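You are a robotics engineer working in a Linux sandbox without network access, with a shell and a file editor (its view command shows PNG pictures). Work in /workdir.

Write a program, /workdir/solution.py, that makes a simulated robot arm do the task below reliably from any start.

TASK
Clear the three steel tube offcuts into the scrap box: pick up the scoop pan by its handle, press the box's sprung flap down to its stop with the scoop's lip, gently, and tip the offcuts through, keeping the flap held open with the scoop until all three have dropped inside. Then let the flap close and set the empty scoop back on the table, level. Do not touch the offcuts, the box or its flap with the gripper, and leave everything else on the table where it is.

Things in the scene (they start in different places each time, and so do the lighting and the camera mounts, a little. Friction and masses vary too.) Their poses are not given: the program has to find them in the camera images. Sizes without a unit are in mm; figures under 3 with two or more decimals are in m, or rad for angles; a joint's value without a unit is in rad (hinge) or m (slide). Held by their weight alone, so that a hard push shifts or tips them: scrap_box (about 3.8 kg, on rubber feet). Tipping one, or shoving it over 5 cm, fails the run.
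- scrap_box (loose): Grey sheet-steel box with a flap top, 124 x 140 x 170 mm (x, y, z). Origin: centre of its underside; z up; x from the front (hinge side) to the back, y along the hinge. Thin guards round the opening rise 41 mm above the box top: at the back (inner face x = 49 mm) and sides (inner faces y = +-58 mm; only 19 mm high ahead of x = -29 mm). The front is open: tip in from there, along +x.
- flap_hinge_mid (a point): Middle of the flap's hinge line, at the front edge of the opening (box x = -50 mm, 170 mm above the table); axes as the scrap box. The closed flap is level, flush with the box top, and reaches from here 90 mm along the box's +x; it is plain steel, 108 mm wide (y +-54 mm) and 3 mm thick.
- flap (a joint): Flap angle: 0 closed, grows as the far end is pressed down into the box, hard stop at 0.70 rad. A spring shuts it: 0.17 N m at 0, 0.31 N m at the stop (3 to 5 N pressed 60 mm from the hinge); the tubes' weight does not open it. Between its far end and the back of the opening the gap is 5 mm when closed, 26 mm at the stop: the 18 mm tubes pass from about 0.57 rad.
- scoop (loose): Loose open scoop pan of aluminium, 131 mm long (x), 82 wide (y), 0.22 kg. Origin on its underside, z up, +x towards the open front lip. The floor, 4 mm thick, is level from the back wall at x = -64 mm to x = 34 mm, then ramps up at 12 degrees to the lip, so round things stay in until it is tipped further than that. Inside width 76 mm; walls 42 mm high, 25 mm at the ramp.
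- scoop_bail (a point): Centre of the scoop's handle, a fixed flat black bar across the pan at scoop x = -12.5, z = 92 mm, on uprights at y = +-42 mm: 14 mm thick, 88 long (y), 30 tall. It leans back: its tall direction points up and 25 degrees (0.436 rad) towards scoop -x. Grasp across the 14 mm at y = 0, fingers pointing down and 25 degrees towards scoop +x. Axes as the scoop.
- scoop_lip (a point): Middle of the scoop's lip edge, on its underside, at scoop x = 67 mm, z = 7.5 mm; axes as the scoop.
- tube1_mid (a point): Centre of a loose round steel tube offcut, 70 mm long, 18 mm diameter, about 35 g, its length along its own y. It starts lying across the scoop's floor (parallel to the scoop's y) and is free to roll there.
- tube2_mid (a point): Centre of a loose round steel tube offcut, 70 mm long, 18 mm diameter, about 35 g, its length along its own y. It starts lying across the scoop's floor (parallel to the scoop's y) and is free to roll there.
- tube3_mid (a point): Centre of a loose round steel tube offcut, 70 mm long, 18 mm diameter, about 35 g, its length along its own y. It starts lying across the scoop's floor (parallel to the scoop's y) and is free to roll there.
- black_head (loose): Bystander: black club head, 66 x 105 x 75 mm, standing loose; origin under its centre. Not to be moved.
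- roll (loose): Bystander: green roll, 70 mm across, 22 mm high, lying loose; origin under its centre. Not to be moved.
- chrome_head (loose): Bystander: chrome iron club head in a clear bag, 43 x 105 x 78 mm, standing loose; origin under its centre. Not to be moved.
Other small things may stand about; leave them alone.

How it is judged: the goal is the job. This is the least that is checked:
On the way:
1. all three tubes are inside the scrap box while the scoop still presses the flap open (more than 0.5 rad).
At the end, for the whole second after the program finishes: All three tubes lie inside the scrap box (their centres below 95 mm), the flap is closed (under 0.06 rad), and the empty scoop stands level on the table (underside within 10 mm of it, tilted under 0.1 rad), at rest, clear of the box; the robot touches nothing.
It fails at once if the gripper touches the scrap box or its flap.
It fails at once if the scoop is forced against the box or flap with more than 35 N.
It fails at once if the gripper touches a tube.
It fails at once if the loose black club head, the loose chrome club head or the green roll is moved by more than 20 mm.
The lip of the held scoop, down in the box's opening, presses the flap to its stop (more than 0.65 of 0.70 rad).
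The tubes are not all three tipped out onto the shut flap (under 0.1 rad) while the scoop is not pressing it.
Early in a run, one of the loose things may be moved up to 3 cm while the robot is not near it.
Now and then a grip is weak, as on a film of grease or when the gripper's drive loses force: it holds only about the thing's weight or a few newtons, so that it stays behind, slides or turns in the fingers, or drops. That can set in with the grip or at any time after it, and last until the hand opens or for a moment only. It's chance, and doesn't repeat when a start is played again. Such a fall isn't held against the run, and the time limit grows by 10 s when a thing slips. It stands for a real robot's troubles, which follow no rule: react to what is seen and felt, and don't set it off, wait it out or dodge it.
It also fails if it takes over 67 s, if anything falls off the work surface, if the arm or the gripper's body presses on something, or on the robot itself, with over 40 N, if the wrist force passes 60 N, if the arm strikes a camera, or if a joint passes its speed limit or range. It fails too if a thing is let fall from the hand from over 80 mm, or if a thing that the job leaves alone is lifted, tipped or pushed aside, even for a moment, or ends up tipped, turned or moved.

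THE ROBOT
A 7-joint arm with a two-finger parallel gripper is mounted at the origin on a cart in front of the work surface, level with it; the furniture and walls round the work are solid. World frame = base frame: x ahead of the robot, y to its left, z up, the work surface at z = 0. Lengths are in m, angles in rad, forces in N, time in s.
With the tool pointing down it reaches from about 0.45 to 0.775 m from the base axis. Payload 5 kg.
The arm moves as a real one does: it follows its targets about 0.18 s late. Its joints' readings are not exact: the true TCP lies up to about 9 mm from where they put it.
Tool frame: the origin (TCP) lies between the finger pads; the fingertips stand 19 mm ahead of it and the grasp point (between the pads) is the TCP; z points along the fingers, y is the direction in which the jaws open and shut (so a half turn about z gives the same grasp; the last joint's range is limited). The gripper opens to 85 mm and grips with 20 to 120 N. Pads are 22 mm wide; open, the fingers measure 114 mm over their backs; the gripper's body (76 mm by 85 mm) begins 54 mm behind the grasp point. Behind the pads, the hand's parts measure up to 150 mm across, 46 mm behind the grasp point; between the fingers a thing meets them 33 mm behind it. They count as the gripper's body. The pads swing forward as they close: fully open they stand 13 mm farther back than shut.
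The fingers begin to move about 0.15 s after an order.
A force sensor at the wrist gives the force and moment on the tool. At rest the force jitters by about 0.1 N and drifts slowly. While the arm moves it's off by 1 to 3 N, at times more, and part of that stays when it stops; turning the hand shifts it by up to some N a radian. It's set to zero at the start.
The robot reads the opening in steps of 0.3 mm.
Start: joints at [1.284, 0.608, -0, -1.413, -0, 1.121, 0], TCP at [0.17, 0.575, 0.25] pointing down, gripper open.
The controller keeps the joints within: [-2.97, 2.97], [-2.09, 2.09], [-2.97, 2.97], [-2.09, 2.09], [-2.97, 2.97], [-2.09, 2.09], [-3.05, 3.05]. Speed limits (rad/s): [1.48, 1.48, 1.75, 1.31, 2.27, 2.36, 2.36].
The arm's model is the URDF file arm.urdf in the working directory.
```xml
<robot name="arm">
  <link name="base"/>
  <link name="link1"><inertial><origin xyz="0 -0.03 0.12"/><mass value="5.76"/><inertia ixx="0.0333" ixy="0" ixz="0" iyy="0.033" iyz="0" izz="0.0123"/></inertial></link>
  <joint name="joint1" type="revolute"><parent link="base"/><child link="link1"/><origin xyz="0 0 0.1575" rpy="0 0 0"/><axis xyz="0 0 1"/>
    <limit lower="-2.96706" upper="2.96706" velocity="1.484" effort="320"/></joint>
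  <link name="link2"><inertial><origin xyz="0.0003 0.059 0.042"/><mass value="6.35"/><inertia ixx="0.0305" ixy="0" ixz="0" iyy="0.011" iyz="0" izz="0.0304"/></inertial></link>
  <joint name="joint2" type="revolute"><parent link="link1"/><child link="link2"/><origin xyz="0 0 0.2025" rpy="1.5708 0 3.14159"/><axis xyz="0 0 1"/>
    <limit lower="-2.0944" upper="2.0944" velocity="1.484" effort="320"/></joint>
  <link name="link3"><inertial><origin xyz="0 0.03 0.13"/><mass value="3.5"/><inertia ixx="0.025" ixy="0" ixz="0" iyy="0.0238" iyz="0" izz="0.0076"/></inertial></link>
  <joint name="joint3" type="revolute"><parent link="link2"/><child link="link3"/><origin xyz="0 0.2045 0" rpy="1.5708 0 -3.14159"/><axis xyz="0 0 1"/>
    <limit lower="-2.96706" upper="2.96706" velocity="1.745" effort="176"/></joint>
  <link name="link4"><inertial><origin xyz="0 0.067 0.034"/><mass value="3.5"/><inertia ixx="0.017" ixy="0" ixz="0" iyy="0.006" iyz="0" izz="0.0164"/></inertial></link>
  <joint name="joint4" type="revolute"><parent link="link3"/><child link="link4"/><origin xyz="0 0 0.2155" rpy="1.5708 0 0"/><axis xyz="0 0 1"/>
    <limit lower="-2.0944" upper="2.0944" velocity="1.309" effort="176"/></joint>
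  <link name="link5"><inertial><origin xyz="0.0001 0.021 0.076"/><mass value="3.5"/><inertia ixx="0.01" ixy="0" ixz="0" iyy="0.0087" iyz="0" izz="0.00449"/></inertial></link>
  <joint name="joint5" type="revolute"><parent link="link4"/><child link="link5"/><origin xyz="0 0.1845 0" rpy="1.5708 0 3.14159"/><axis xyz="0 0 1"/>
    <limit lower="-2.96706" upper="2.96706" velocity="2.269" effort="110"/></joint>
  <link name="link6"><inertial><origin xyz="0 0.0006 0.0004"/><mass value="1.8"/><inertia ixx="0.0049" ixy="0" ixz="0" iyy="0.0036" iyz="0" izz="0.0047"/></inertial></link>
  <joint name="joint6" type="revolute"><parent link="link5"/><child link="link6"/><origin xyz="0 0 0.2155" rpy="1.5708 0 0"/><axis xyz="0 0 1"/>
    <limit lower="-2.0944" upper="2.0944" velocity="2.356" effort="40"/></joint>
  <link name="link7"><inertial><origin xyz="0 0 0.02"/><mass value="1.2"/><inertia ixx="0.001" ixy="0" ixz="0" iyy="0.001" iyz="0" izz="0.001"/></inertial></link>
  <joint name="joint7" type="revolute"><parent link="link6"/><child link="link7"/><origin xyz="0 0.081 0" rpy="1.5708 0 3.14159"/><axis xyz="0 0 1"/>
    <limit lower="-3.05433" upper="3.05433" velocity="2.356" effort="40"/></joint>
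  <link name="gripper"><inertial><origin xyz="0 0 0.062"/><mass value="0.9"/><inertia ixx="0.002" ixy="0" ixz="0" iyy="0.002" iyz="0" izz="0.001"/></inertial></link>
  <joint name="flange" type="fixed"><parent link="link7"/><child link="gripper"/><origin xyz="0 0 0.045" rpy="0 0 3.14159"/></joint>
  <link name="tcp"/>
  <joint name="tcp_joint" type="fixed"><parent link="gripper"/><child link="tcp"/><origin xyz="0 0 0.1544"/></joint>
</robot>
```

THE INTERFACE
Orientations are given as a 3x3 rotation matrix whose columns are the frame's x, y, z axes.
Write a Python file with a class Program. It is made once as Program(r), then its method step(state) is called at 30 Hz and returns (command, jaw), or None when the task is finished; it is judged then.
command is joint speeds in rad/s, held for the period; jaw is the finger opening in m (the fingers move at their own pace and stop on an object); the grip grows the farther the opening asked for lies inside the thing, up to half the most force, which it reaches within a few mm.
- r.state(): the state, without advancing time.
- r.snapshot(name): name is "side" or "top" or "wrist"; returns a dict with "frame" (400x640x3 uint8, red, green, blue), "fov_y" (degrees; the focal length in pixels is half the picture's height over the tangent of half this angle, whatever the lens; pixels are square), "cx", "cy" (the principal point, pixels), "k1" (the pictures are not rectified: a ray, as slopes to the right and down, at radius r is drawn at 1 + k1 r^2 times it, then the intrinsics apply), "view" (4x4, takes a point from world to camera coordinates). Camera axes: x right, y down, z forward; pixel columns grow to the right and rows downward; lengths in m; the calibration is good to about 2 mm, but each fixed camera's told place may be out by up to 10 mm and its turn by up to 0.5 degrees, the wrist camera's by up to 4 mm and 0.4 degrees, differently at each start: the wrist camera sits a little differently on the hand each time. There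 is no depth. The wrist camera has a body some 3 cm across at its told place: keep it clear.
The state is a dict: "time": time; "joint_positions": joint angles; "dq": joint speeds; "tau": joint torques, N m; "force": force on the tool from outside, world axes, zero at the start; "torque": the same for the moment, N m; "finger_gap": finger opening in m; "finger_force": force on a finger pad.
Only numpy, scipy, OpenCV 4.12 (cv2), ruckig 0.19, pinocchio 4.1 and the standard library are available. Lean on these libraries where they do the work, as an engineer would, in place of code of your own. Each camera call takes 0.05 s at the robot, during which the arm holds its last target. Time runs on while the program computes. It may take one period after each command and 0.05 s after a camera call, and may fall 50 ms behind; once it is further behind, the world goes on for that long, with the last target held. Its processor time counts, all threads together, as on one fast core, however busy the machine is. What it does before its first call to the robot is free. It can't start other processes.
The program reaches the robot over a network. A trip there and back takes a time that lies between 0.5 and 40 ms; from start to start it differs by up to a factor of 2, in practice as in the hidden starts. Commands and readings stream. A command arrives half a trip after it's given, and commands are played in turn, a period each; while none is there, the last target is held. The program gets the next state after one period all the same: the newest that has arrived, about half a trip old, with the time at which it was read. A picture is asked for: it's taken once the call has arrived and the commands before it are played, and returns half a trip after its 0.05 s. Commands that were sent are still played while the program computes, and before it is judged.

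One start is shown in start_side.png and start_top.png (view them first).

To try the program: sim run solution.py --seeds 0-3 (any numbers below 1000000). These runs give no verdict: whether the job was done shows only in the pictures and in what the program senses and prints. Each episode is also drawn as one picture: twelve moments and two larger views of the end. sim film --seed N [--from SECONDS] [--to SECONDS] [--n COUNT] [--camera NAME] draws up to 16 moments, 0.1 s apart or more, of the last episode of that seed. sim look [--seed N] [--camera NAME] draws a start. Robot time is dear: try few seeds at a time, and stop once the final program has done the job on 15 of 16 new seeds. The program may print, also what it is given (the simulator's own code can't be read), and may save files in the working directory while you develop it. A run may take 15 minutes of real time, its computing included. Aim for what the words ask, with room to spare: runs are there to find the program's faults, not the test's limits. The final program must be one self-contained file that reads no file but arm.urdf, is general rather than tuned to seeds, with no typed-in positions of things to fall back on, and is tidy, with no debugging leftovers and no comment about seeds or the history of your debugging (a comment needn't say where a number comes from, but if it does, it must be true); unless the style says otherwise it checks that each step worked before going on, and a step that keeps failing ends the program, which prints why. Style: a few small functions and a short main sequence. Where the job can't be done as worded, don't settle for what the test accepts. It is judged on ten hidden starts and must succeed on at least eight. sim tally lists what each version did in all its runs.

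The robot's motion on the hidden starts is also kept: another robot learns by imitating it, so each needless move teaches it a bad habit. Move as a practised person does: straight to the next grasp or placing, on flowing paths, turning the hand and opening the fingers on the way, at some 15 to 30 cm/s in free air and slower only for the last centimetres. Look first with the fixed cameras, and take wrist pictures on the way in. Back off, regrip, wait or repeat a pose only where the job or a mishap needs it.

View /workdir/start_side.png

View /workdir/start_top.png

```bash
cd /workdir; ls -la; sim --help; sim run --help; sim look --help; sim film --help; nproc; python -V; python -c "import matplotlib"
```

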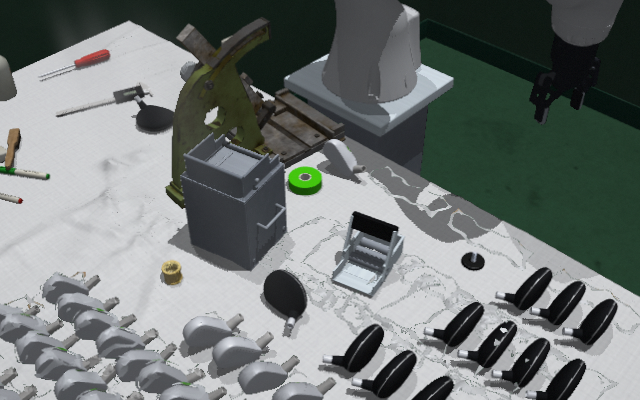

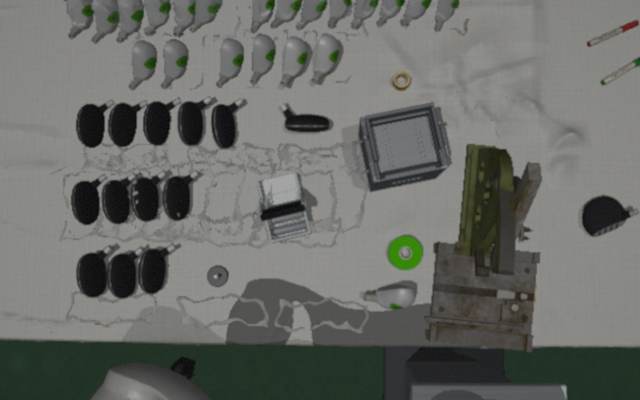

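```text
total 740
drwxr-xr-x  3 agent agent   4096 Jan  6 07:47 .
drwxr-xr-x 23 root  root    4096 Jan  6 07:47 ..
-rw-r--r--  1 agent agent   3293 Jan  1  1970 arm.urdf
drwxr-xr-x  2 agent agent   4096 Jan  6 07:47 pics
-rw-r--r--  1 agent agent 388332 Jan  1  1970 start_side.png
-rw-r--r--  1 agent agent 350856 Jan  1  1970 start_top.png
usage: sim [-h] {run,look,film,tally} ...

positional arguments:
  {run,look,film,tally}

options:
  -h, --help            show this help message and exit
usage: sim run [-h] [--seeds SEEDS] [--film] program

positional arguments:
  program

options:
  -h, --help     show this help message and exit
  --seeds SEEDS
  --film
usage: sim look [-h] [--seed SEED] [--camera CAMERA]

options:
  -h, --help       show this help message and exit
  --seed SEED
  --camera CAMERA
usage: sim film [-h] [--seed SEED] [--from START] [--to STOP] [--n N]
                [--camera CAMERA]

options:
  -h, --help       show this help message and exit
  --seed SEED
  --from START
  --to STOP
  --n N
  --camera CAMERA
4
Python 3.13.15
Traceback (most recent call last):
  File "<string>", line 1, in <module>
    import matplotlib
ModuleNotFoundError: No module named 'matplotlib'
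```

```bash
cd /workdir; ls pics; for s in 1 2; do sim look --seed $s; done; sim look --seed 1 --camera wrist; ls pics; sim tally
```

```text
picture: /workdir/pics/look_1.png
picture: /workdir/pics/look_2.png
picture: /workdir/pics/look_3.png
look_1.png
look_2.png
look_3.png
no runs yet
```

View /workdir/pics/look_1.png

View /workdir/pics/look_2.png

View /workdir/pics/look_3.png

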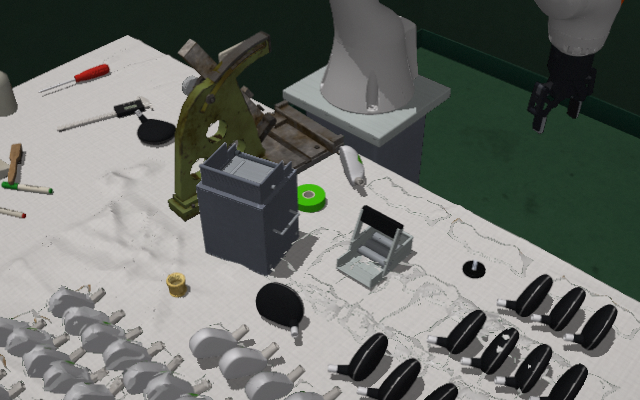

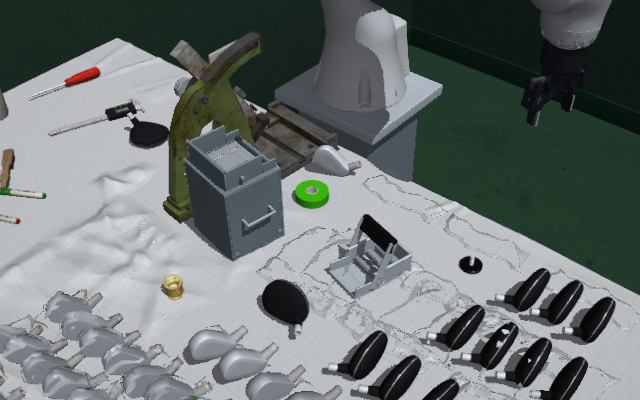

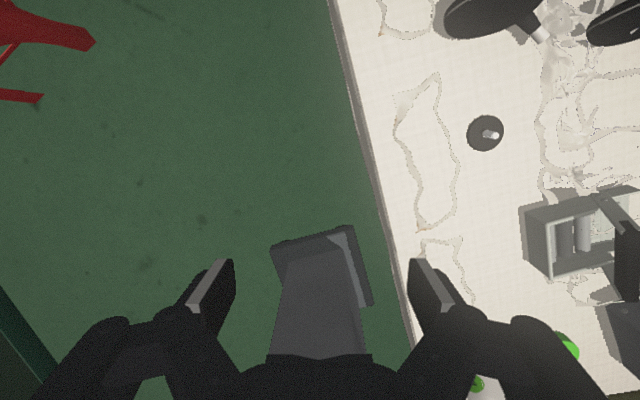

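```bash
cd /workdir; mkdir -p data; cat > probe.py <<'E'
import pickle, os, numpy as np
class Program:
    def __init__(s,r):
        d={n:r.snapshot(n) for n in ("side","top","wrist")}
        d['state']=r.state()
        n=len([f for f in os.listdir('data') if f.startswith('s')])
        pickle.dump(d,open(f'data/s{n}.pkl','wb'))
        if n<2:
            np.set_printoptions(precision=4,suppress=True)
            for k in ("side","top","wrist"): print(k,{a:b for a,b in d[k].items() if a!='frame'}, np.linalg.inv(d[k]['view']))
            print(d['state'])
    def step(s,st): return None
E
time sim run probe.py --seeds 0-11; ls data pics
```

```text
seed 0: ran (1.46 s)
  peaks (forces smoothed over 0.04 s; joint_speed as a share of its limit): {'wrist_N': 0.03, 'joint_speed': 0.0}
seed 1: ran (1.46 s)
  peaks (forces smoothed over 0.04 s; joint_speed as a share of its limit): {'wrist_N': 0.03, 'joint_speed': 0.0}
  printed:
    side {'fov_y': 30.81770605792696, 'cx': 317.16169215208237, 'cy': 197.55164603945605, 'k1': -0.1480450063204081, 'view': array([[-0.6695,  0.7428, -0.007 ,  0.1257],
           [ 0.4839,  0.429 , -0.7627, -0.2782],
           [-0.5636, -0.514 , -0.6467,  1.8577],
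           [ 0.    ,  0.    ,  0.    ,  1.    ]])} [[-0.6695  0.4839 -0.5636  1.2657]
     [ 0.7428  0.429  -0.514   0.9809]
     [-0.007  -0.7627 -0.6467  0.99  ]
     [ 0.      0.      0.      1.    ]]
    top {'fov_y': 32.04910721321069, 'cx': 336.08931136282774, 'cy': 197.04079695817524, 'k1': -0.08165111943106265, 'view': array([[-0.0191, -0.9998,  0.0027,  0.3157],
           [-0.9978,  0.0189, -0.063 ,  0.4871],
           [ 0.0629, -0.0039, -0.998 ,  1.3982],
           [ 0.    ,  0.    ,  0.    ,  1.    ]])} [[-0.0191 -0.9978  0.0629  0.4041]
     [-0.9998  0.0189 -0.0039  0.3119]
     [ 0.0027 -0.063  -0.998   1.4253]
     [ 0.      0.      0.      1.    ]]
    wrist {'fov_y': 67.64841145750367, 'cx': 324.2221826697283, 'cy': 199.19799396467107, 'k1': -0.02281063418896867, 'view': array([[ 0.9593, -0.2823, -0.0016,  0.0008],
           [-0.2681, -0.913 ,  0.3076,  0.5306],
           [-0.0883, -0.2947, -0.9515,  0.5649],
           [ 0.    ,  0.    ,  0.    ,  1.    ]])} [[ 0.9593 -0.2681 -0.0883  0.1913]
     [-0.2823 -0.913  -0.2947  0.6511]
     [-0.0016  0.3076 -0.9515  0.3743]
     [ 0.      0.      0.      1.    ]]
    {'time': 0.1583, 'joint_positions': array([ 1.284 ,  0.6078, -0.    , -1.4131,  0.    ,  1.1206, -0.    ]), 'dq': array([-0.    ,  0.0013,  0.0017, -0.0001, -0.0019,  0.0006,  0.0003]), 'tau': array([ -0.0137, -58.1319,  -0.4189,  23.72  ,  -0.5982,   0.0604,
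            -0.0096]), 'force': array([ 0.0121,  0.1295, -0.091 ]), 'torque': array([ 0.0052, -0.0156, -0.0031]), 'finger_force': 0.0, 'finger_gap': 0.08539999999999999}
seed 2: ran (1.46 s)
  peaks (forces smoothed over 0.04 s; joint_speed as a share of its limit): {'wrist_N': 0.03, 'joint_speed': 0.0}
  printed:
    side {'fov_y': 30.81770605792696, 'cx': 317.16169215208237, 'cy': 197.55164603945605, 'k1': -0.1480450063204081, 'view': array([[-0.656 ,  0.7546, -0.0151,  0.1112],
           [ 0.5026,  0.4218, -0.7547, -0.3079],
           [-0.5631, -0.5027, -0.6559,  1.8546],
           [ 0.    ,  0.    ,  0.    ,  1.    ]])} [[-0.656   0.5026 -0.5631  1.2719]
     [ 0.7546  0.4218 -0.5027  0.9783]
     [-0.0151 -0.7547 -0.6559  0.9858]
     [ 0.      0.      0.      1.    ]]
    top {'fov_y': 32.04910721321069, 'cx': 336.08931136282774, 'cy': 197.04079695817524, 'k1': -0.08165111943106265, 'view': array([[-0.03  , -0.9995, -0.0065,  0.3235],
           [-0.9958,  0.0304, -0.086 ,  0.5085],
           [ 0.0862,  0.0038, -0.9963,  1.4181],
           [ 0.    ,  0.    ,  0.    ,  1.    ]])} [[-0.03   -0.9958  0.0862  0.3939]
     [-0.9995  0.0304  0.0038  0.3025]
     [-0.0065 -0.086  -0.9963  1.4586]
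     [ 0.      0.      0.      1.    ]]
    wrist {'fov_y': 67.64841145750367, 'cx': 324.2221826697283, 'cy': 199.19799396467107, 'k1': -0.02281063418896867, 'view': array([[ 0.9593, -0.2823, -0.0016,  0.0008],
           [-0.2681, -0.913 ,  0.3076,  0.5306],
           [-0.0883, -0.2947, -0.9515,  0.5649],
           [ 0.    ,  0.    ,  0.    ,  1.    ]])} [[ 0.9593 -0.2681 -0.0883  0.1913]
     [-0.2823 -0.913  -0.2947  0.6511]
     [-0.0016  0.3076 -0.9515  0.3743]
     [ 0.      0.      0.      1.    ]]
    {'time': 0.1583, 'joint_positions': array([ 1.284 ,  0.6078,  0.    , -1.4132,  0.    ,  1.1206,  0.    ]), 'dq': array([-0.0016, -0.0004, -0.0011, -0.0033, -0.    ,  0.0019,  0.0023]), 'tau': array([ -0.0316, -58.1757,  -0.4481,  23.7624,  -0.6226,   0.0498,
            -0.0331]), 'force': array([-0.1604,  0.1087,  0.0244]), 'torque': array([0.0129, 0.0037, 0.0128]), 'finger_force': 0.0, 'finger_gap': 0.08539999999999999}
seed 3: ran (1.46 s)
  peaks (forces smoothed over 0.04 s; joint_speed as a share of its limit): {'wrist_N': 0.03, 'joint_speed': 0.0}
seed 4: ran (1.46 s)
  peaks (forces smoothed over 0.04 s; joint_speed as a share of its limit): {'wrist_N': 0.03, 'joint_speed': 0.0}
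seed 5: ran (1.46 s)
  peaks (forces smoothed over 0.04 s; joint_speed as a share of its limit): {'wrist_N': 0.03, 'joint_speed': 0.0}
seed 6: ran (1.46 s)
  peaks (forces smoothed over 0.04 s; joint_speed as a share of its limit): {'wrist_N': 0.03, 'joint_speed': 0.0}
seed 7: ran (1.46 s)
  peaks (forces smoothed over 0.04 s; joint_speed as a share of its limit): {'wrist_N': 0.03, 'joint_speed': 0.0}
seed 8: ran (1.46 s)
  peaks (forces smoothed over 0.04 s; joint_speed as a share of its limit): {'wrist_N': 0.03, 'joint_speed': 0.0}
seed 9: ran (1.46 s)
  peaks (forces smoothed over 0.04 s; joint_speed as a share of its limit): {'wrist_N': 0.03, 'joint_speed': 0.0}
seed 10: ran (1.46 s)
  peaks (forces smoothed over 0.04 s; joint_speed as a share of its limit): {'wrist_N': 0.03, 'joint_speed': 0.0}
seed 11: ran (1.46 s)
  peaks (forces smoothed over 0.04 s; joint_speed as a share of its limit): {'wrist_N': 0.03, 'joint_speed': 0.0}
12 run
data:
s0.pkl
s1.pkl
s10.pkl
s11.pkl
s2.pkl
s3.pkl
s4.pkl
s5.pkl
s6.pkl
s7.pkl
s8.pkl
s9.pkl

pics:
look_1.png
look_2.png
look_3.png

real	0m15.185s
user	0m0.021s
sys	0m0.008s
```

```bash
cd /workdir; cat > mont.py <<'E'
import pickle,cv2,numpy as np
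D=[pickle.load(open(f'data/s{i}.pkl','rb')) for i in range(12)]
def m(name,x0,x1,y0,y1,k,cols,idx):
    T=[cv2.resize(D[i][name]['frame'][y0:y1,x0:x1,::-1],None,fx=k,fy=k,interpolation=cv2.INTER_CUBIC) for i in idx]
    return np.vstack([np.hstack(T[i:i+cols]) for i in range(0,len(T),cols)])
cv2.imwrite('pics/mt.png',m('top',200,490,60,330,1.7,4,range(12)))
cv2.imwrite('pics/ms.png',m('side',150,450,110,340,1.7,4,range(12)))
cv2.imwrite('pics/mz.png',m('side',160,430,120,320,3.6,2,range(4)))
cv2.imwrite('pics/mz2.png',m('top',230,480,80,280,3.6,2,range(4)))
E
python mont.py
```

View /workdir/pics/mt.png

View /workdir/pics/ms.png

View /workdir/pics/mz.png

View /workdir/pics/mz2.png

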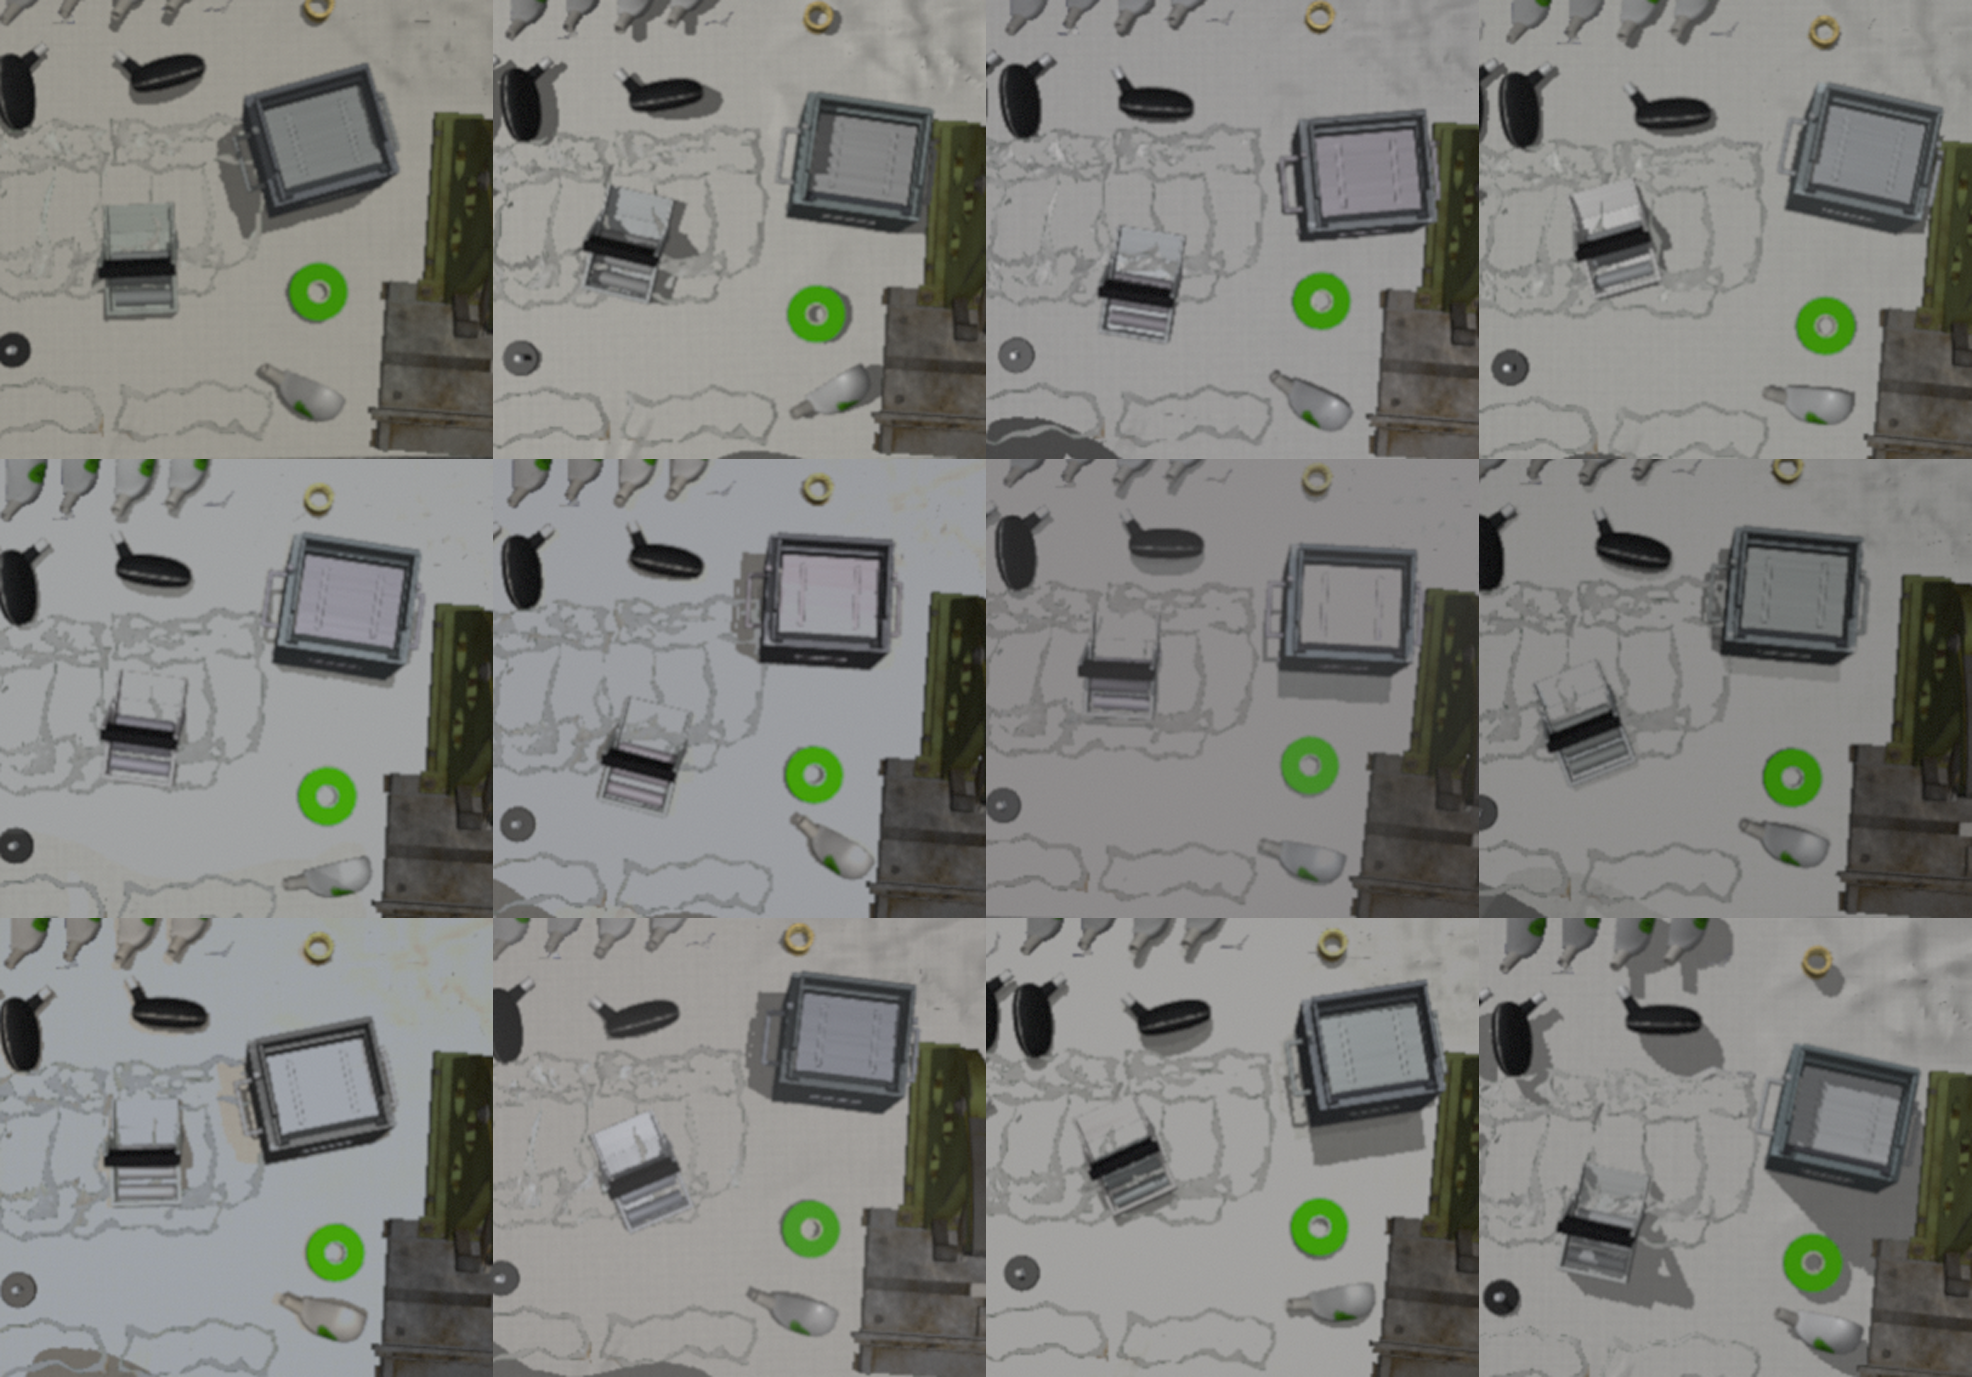

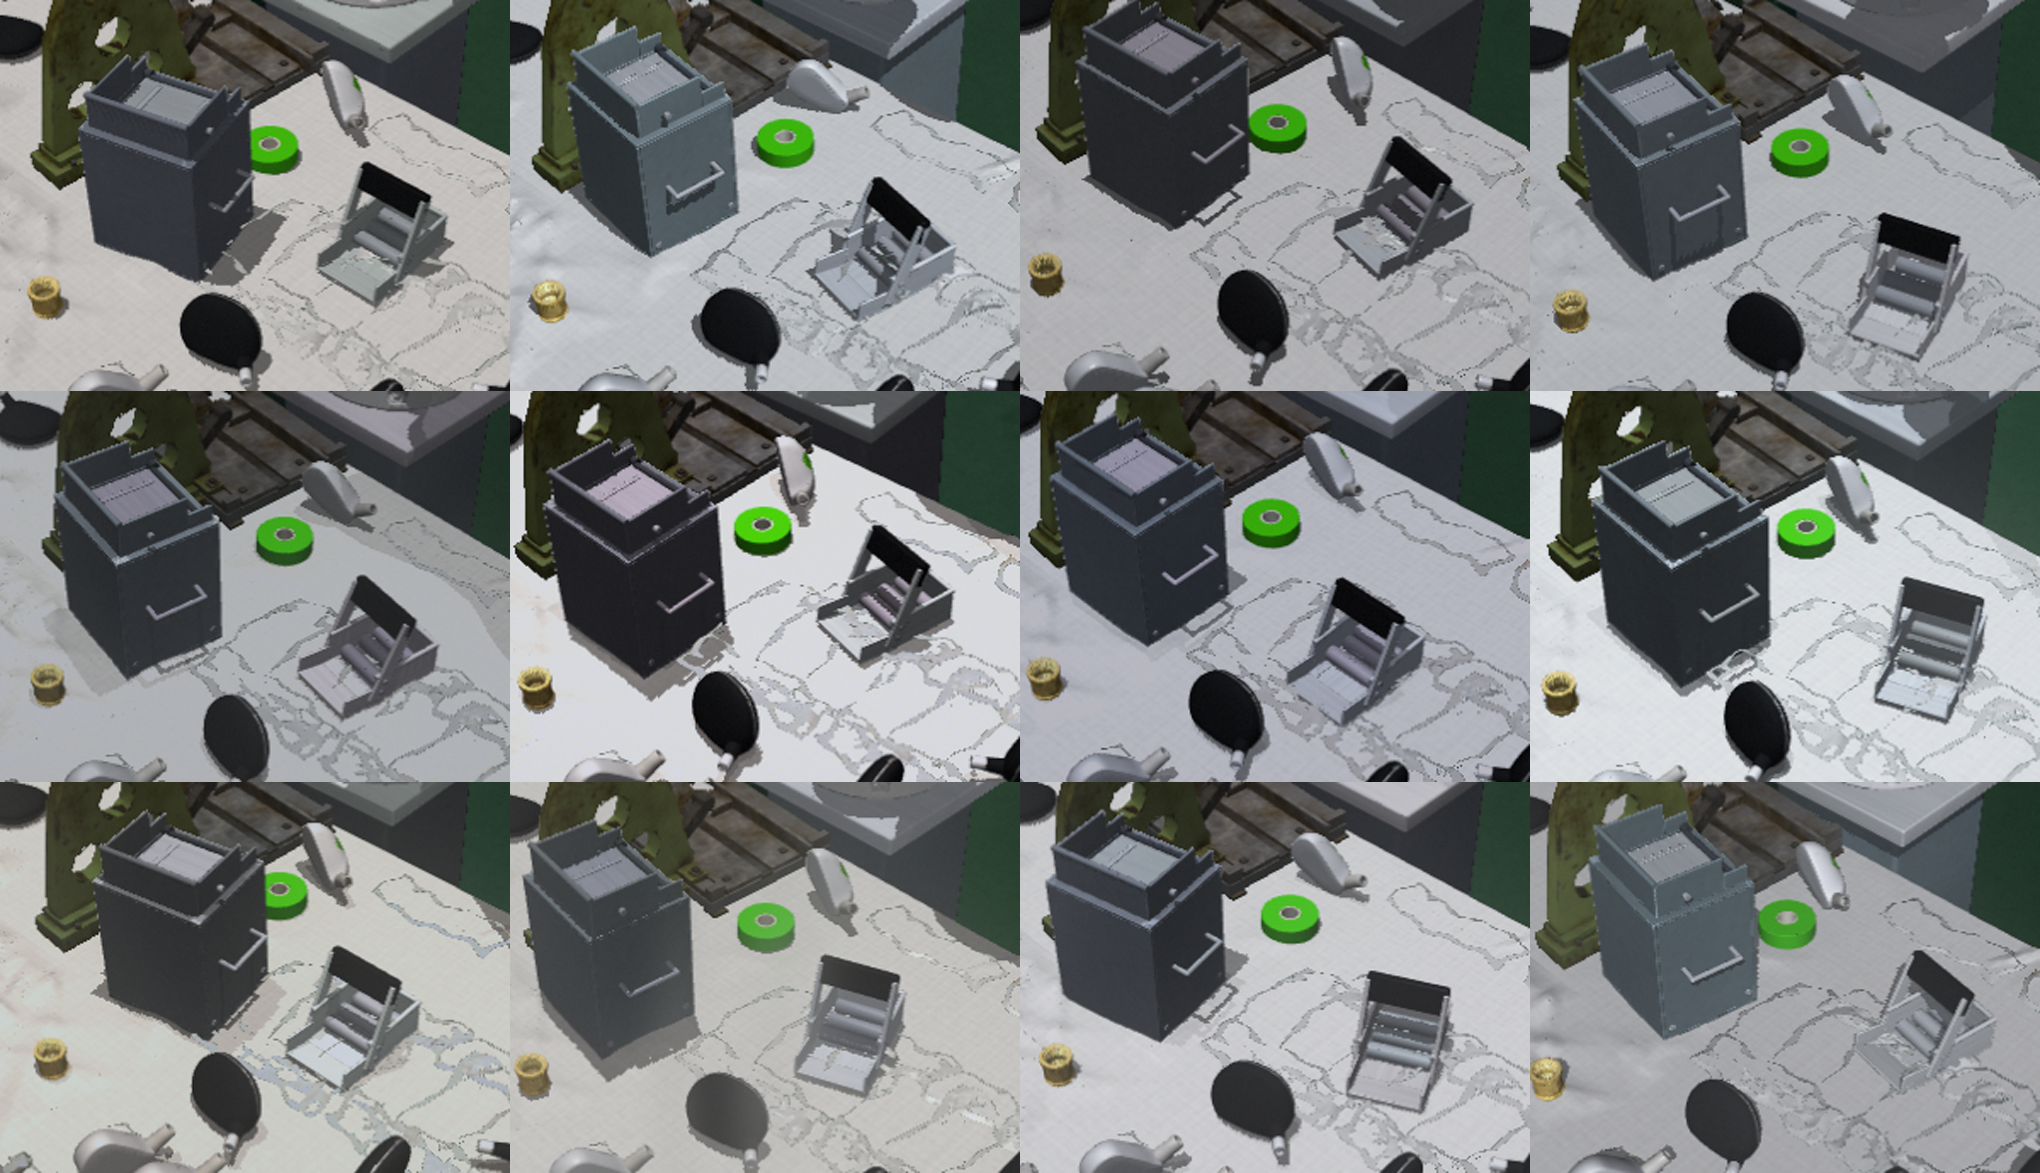

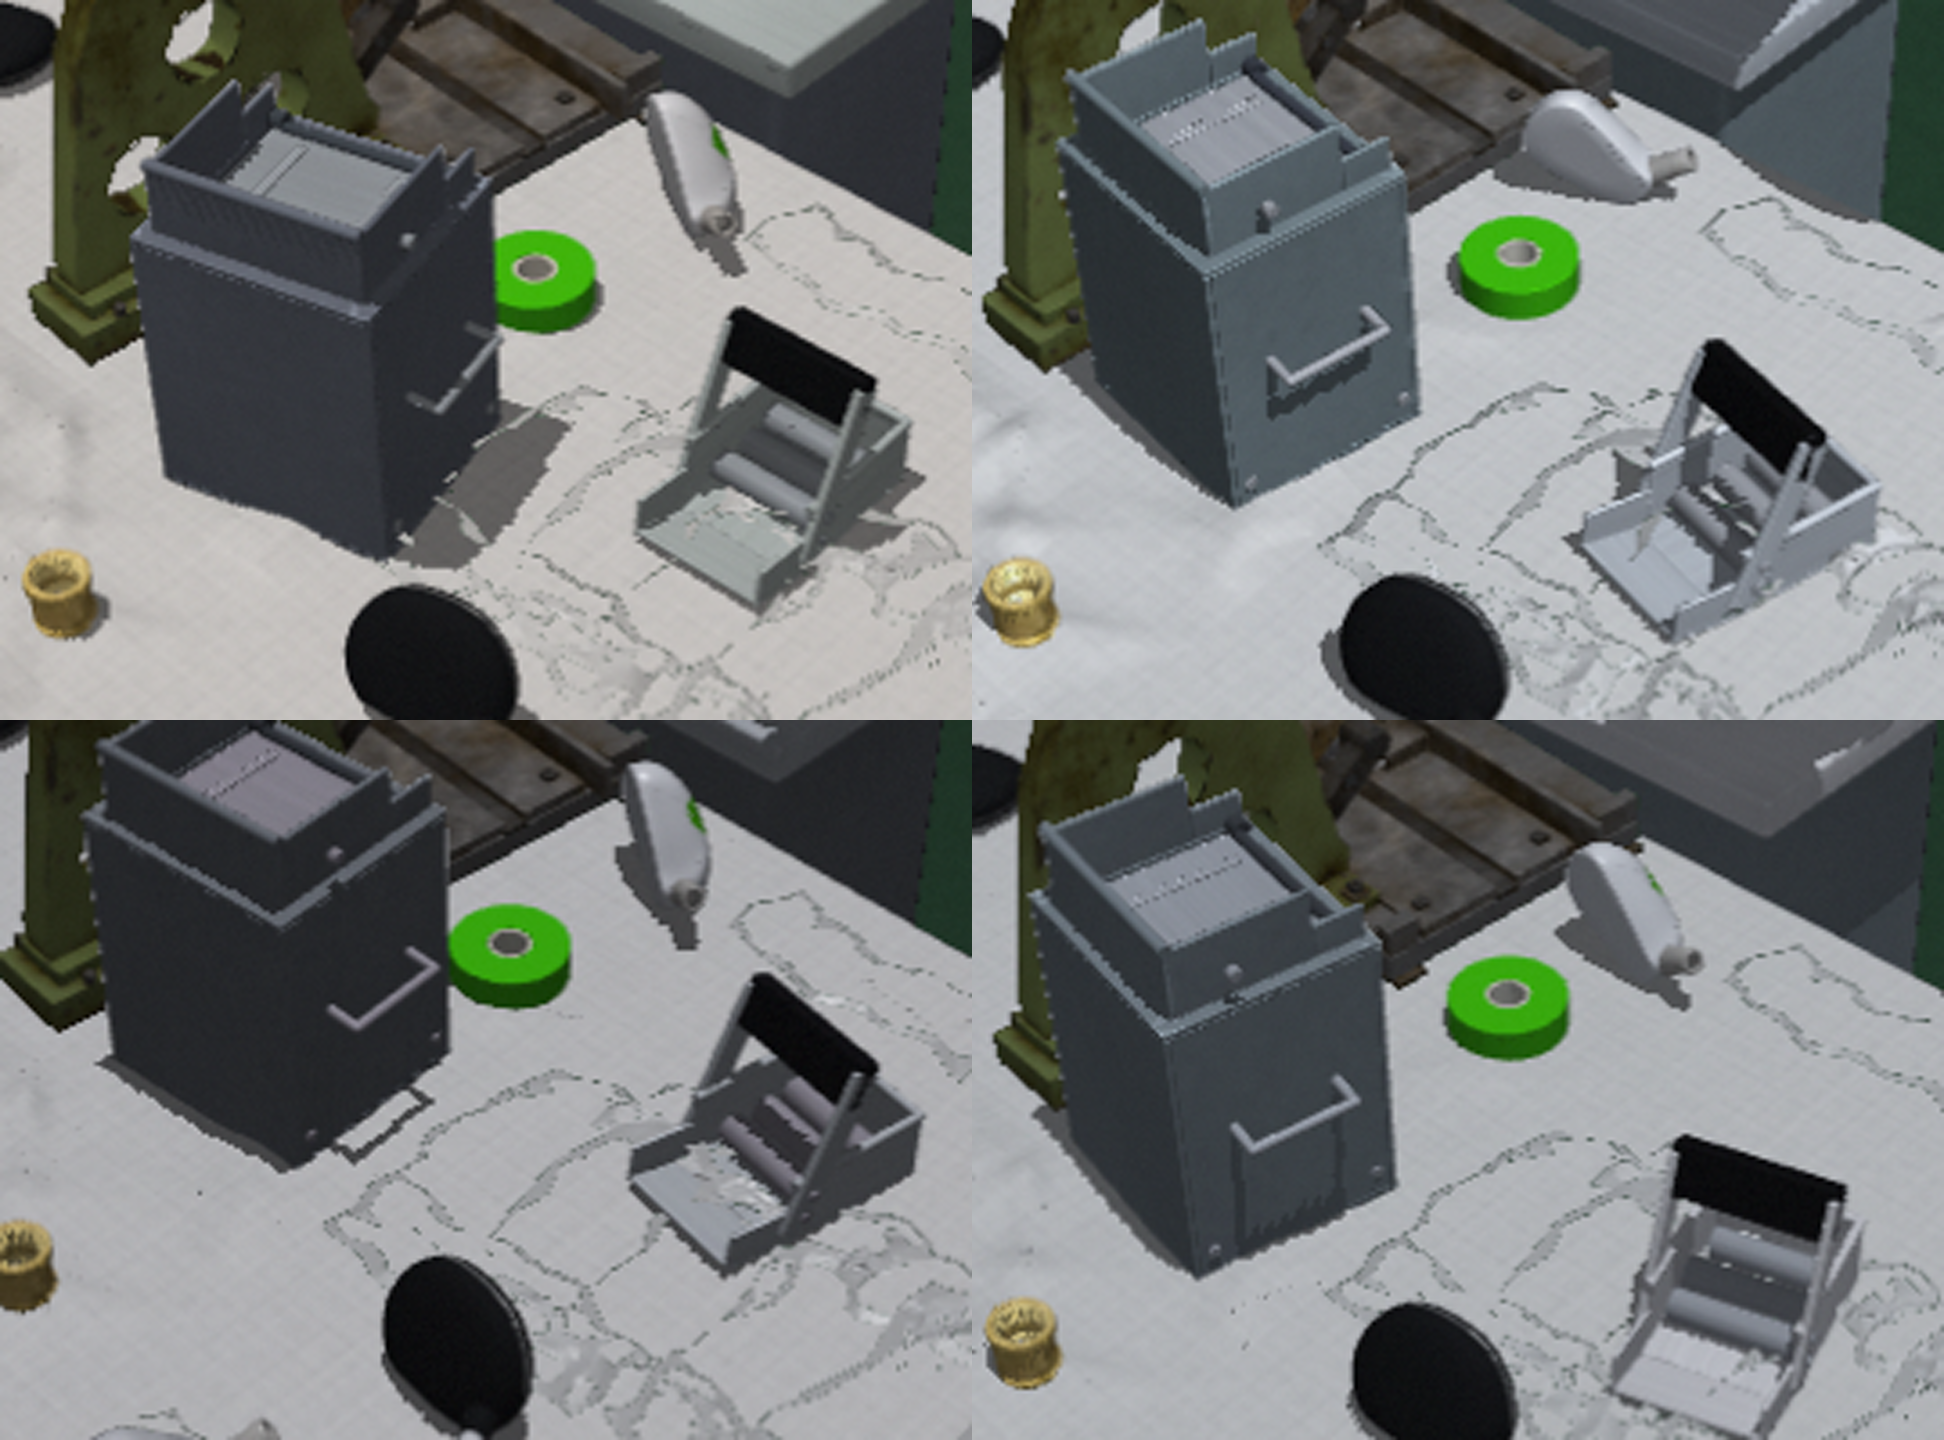

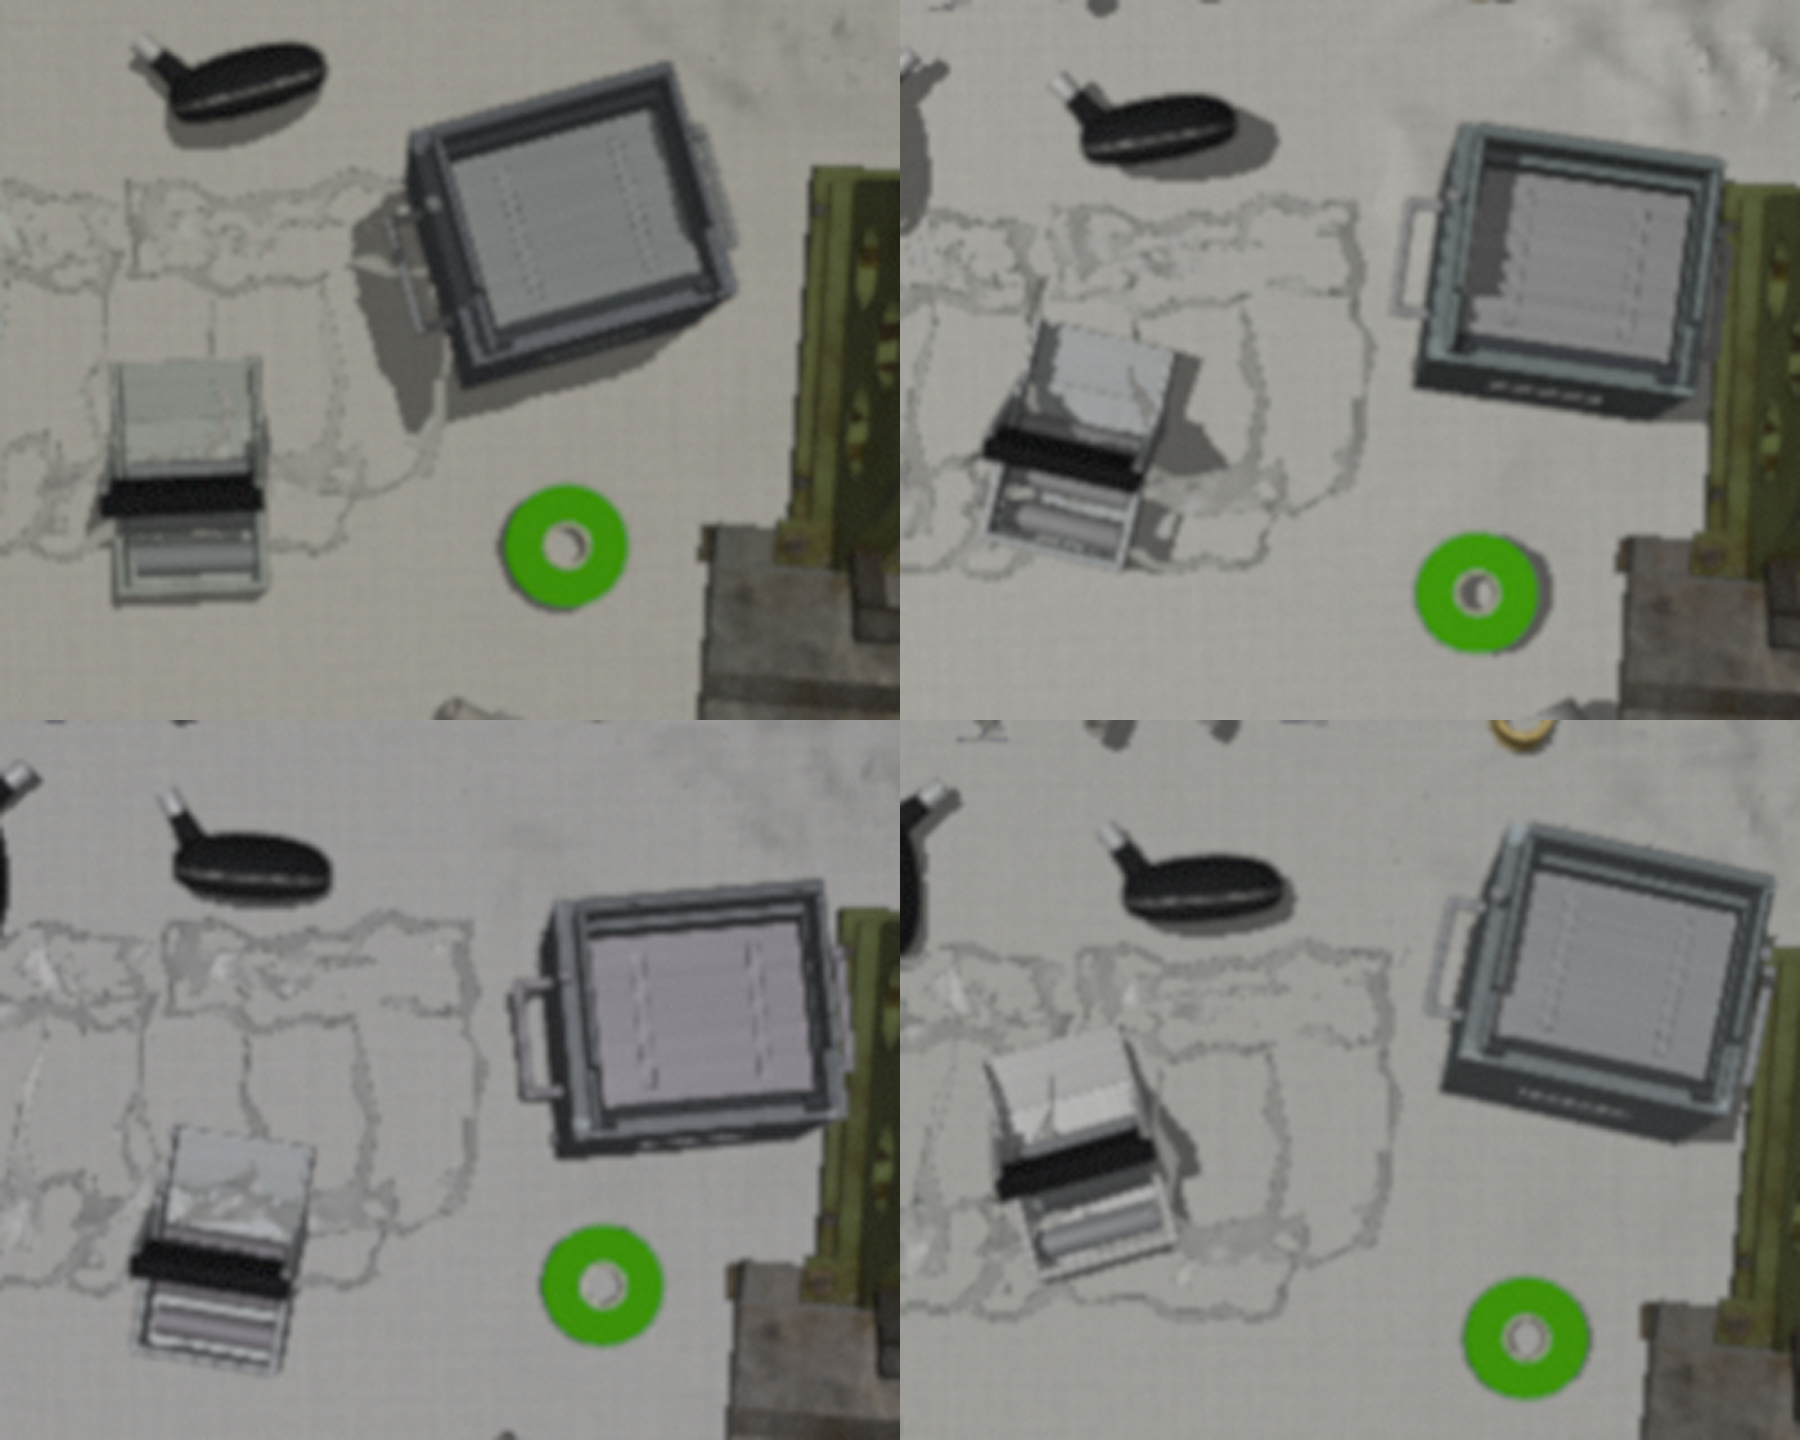

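```bash
cd /workdir; cat > c1.py <<'E'
import pickle,cv2,numpy as np,time
D=[pickle.load(open(f'data/s{i}.pkl','rb')) for i in range(12)]
def project(s,P):
    c=P@s['view'][:3,:3].T+s['view'][:3,3]; xy=c[...,:2]/c[...,2:]
    f=200/np.tan(np.radians(s['fov_y'])/2)
    return f*xy*(1+s['k1']*(xy**2).sum(-1,keepdims=True))+[s['cx'],s['cy']]
def coarse(s,z,patches,n=3):
    cell=.004
    X,Y=np.meshgrid(np.arange(.2,.9,cell),np.arange(-.2,.8,cell),indexing='ij')
    uv=project(s,np.dstack([X,Y,0*X+z])).astype('f4')
    g=np.log(s['frame'].max(2).astype('f4')+15)
    plan=cv2.remap(g,uv,None,cv2.INTER_LINEAR,borderMode=cv2.BORDER_REPLICATE)
    h=int(np.hypot(*patches[0][:2])/cell)+1
    a,b=np.mgrid[-h:h+1,-h:h+1]*cell
    best=np.full(plan.shape,-9,'f4');by=0*best
    for yaw in np.radians(np.arange(-90,90,7.5)):
        u,v=a*np.cos(yaw)+b*np.sin(yaw),b*np.cos(yaw)-a*np.sin(yaw)
        lab=np.full(a.shape,-1)
        for i,(hx,hy,w) in enumerate(patches): lab[(abs(u)<hx)&(abs(v)<hy)]=i
        k=sum(w*(lab==i)/(lab==i).sum() for i,(_,_,w) in enumerate(patches)).astype('f4')
        sc=cv2.filter2D(plan,-1,k); by[sc>best]=yaw; best=np.maximum(best,sc)
    out=[]
    for _ in range(n):
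        i,j=np.unravel_index(best.argmax(),best.shape); out.append((X[i,j],Y[i,j],np.degrees(by[i,j]),best[i,j])); best[np.hypot(X-X[i,j],Y-Y[i,j])<.04]=-9
    return np.array(out)
if __name__=='__main__':
  np.set_printoptions(precision=3,suppress=True,linewidth=200)
  for d in D:
    t=time.time()
    print(coarse(d['top'],.175,[(.085,.09,.4),(.062,.07,-1),(.042,.052,.6)],2).ravel(),coarse(d['top'],.092,[(.026,.058,1),(.012,.044,-1)],3).ravel(),round(time.time()-t,2))
E
python c1.py
```

```text
[ 0.58   0.212 15.     0.543  0.432  0.72   7.5    0.394] [  0.452   0.416   0.      1.066   0.656   0.544 -90.      0.908   0.66    0.672  82.5     0.88 ] 0.14
[  0.588   0.768 -90.      0.476   0.448   0.716   7.5     0.442] [  0.676   0.796 -90.      1.123   0.676   0.668  82.5     0.984   0.672   0.536 -90.      0.969] 0.14
[0.436 0.704 7.5   0.434 0.58  0.764 0.    0.415] [  0.436   0.396  -7.5     0.998   0.664   0.524 -90.      0.939   0.508   0.796 -90.      0.93 ] 0.13
[  0.592   0.768 -90.      0.426   0.448   0.712   7.5     0.418] [  0.672   0.796 -90.      1.094   0.668   0.532 -90.      0.915   0.516   0.432  15.      0.902] 0.13
[ 0.604  0.172 75.     0.482  0.576  0.768  0.     0.459] [  0.656   0.796 -90.      1.114   0.508   0.796 -90.      1.059   0.656   0.532 -90.      1.005] 0.13
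[ 0.608  0.188 -7.5    0.554  0.58   0.768  0.     0.471] [  0.512   0.796 -90.      1.112   0.664   0.796 -90.      1.036   0.432   0.404 -15.      1.015] 0.13
[0.576 0.768 0.    0.392 0.592 0.156 0.    0.37 ] [  0.508   0.796 -90.      0.894   0.66    0.796 -90.      0.868   0.66    0.728  82.5     0.725] 0.13
[ 0.6    0.196 -7.5    0.462  0.58   0.768  0.     0.44 ] [  0.664   0.796 -90.      1.158   0.516   0.796 -90.      1.026   0.664   0.532 -90.      0.967] 0.13
[0.576 0.2   7.5   0.567 0.58  0.768 0.    0.479] [  0.512   0.796 -90.      1.157   0.516   0.396   0.      1.114   0.664   0.796 -90.      1.049] 0.13
[ 0.62   0.152 -7.5    0.448  0.436  0.716  7.5    0.319] [  0.668   0.796 -90.      0.771   0.48    0.384  22.5     0.704   0.468  -0.2     0.      0.668] 0.13
[  0.624   0.16    7.5     0.511   0.588   0.768 -90.      0.448] [  0.676   0.796 -90.      1.152   0.672   0.536 -90.      0.969   0.676   0.664  82.5     0.945] 0.13
[0.564 0.768 0.    0.473 0.42  0.708 7.5   0.441] [  0.496   0.796 -90.      1.099   0.648   0.796 -90.      1.077   0.648   0.532 -90.      0.963] 0.13
```

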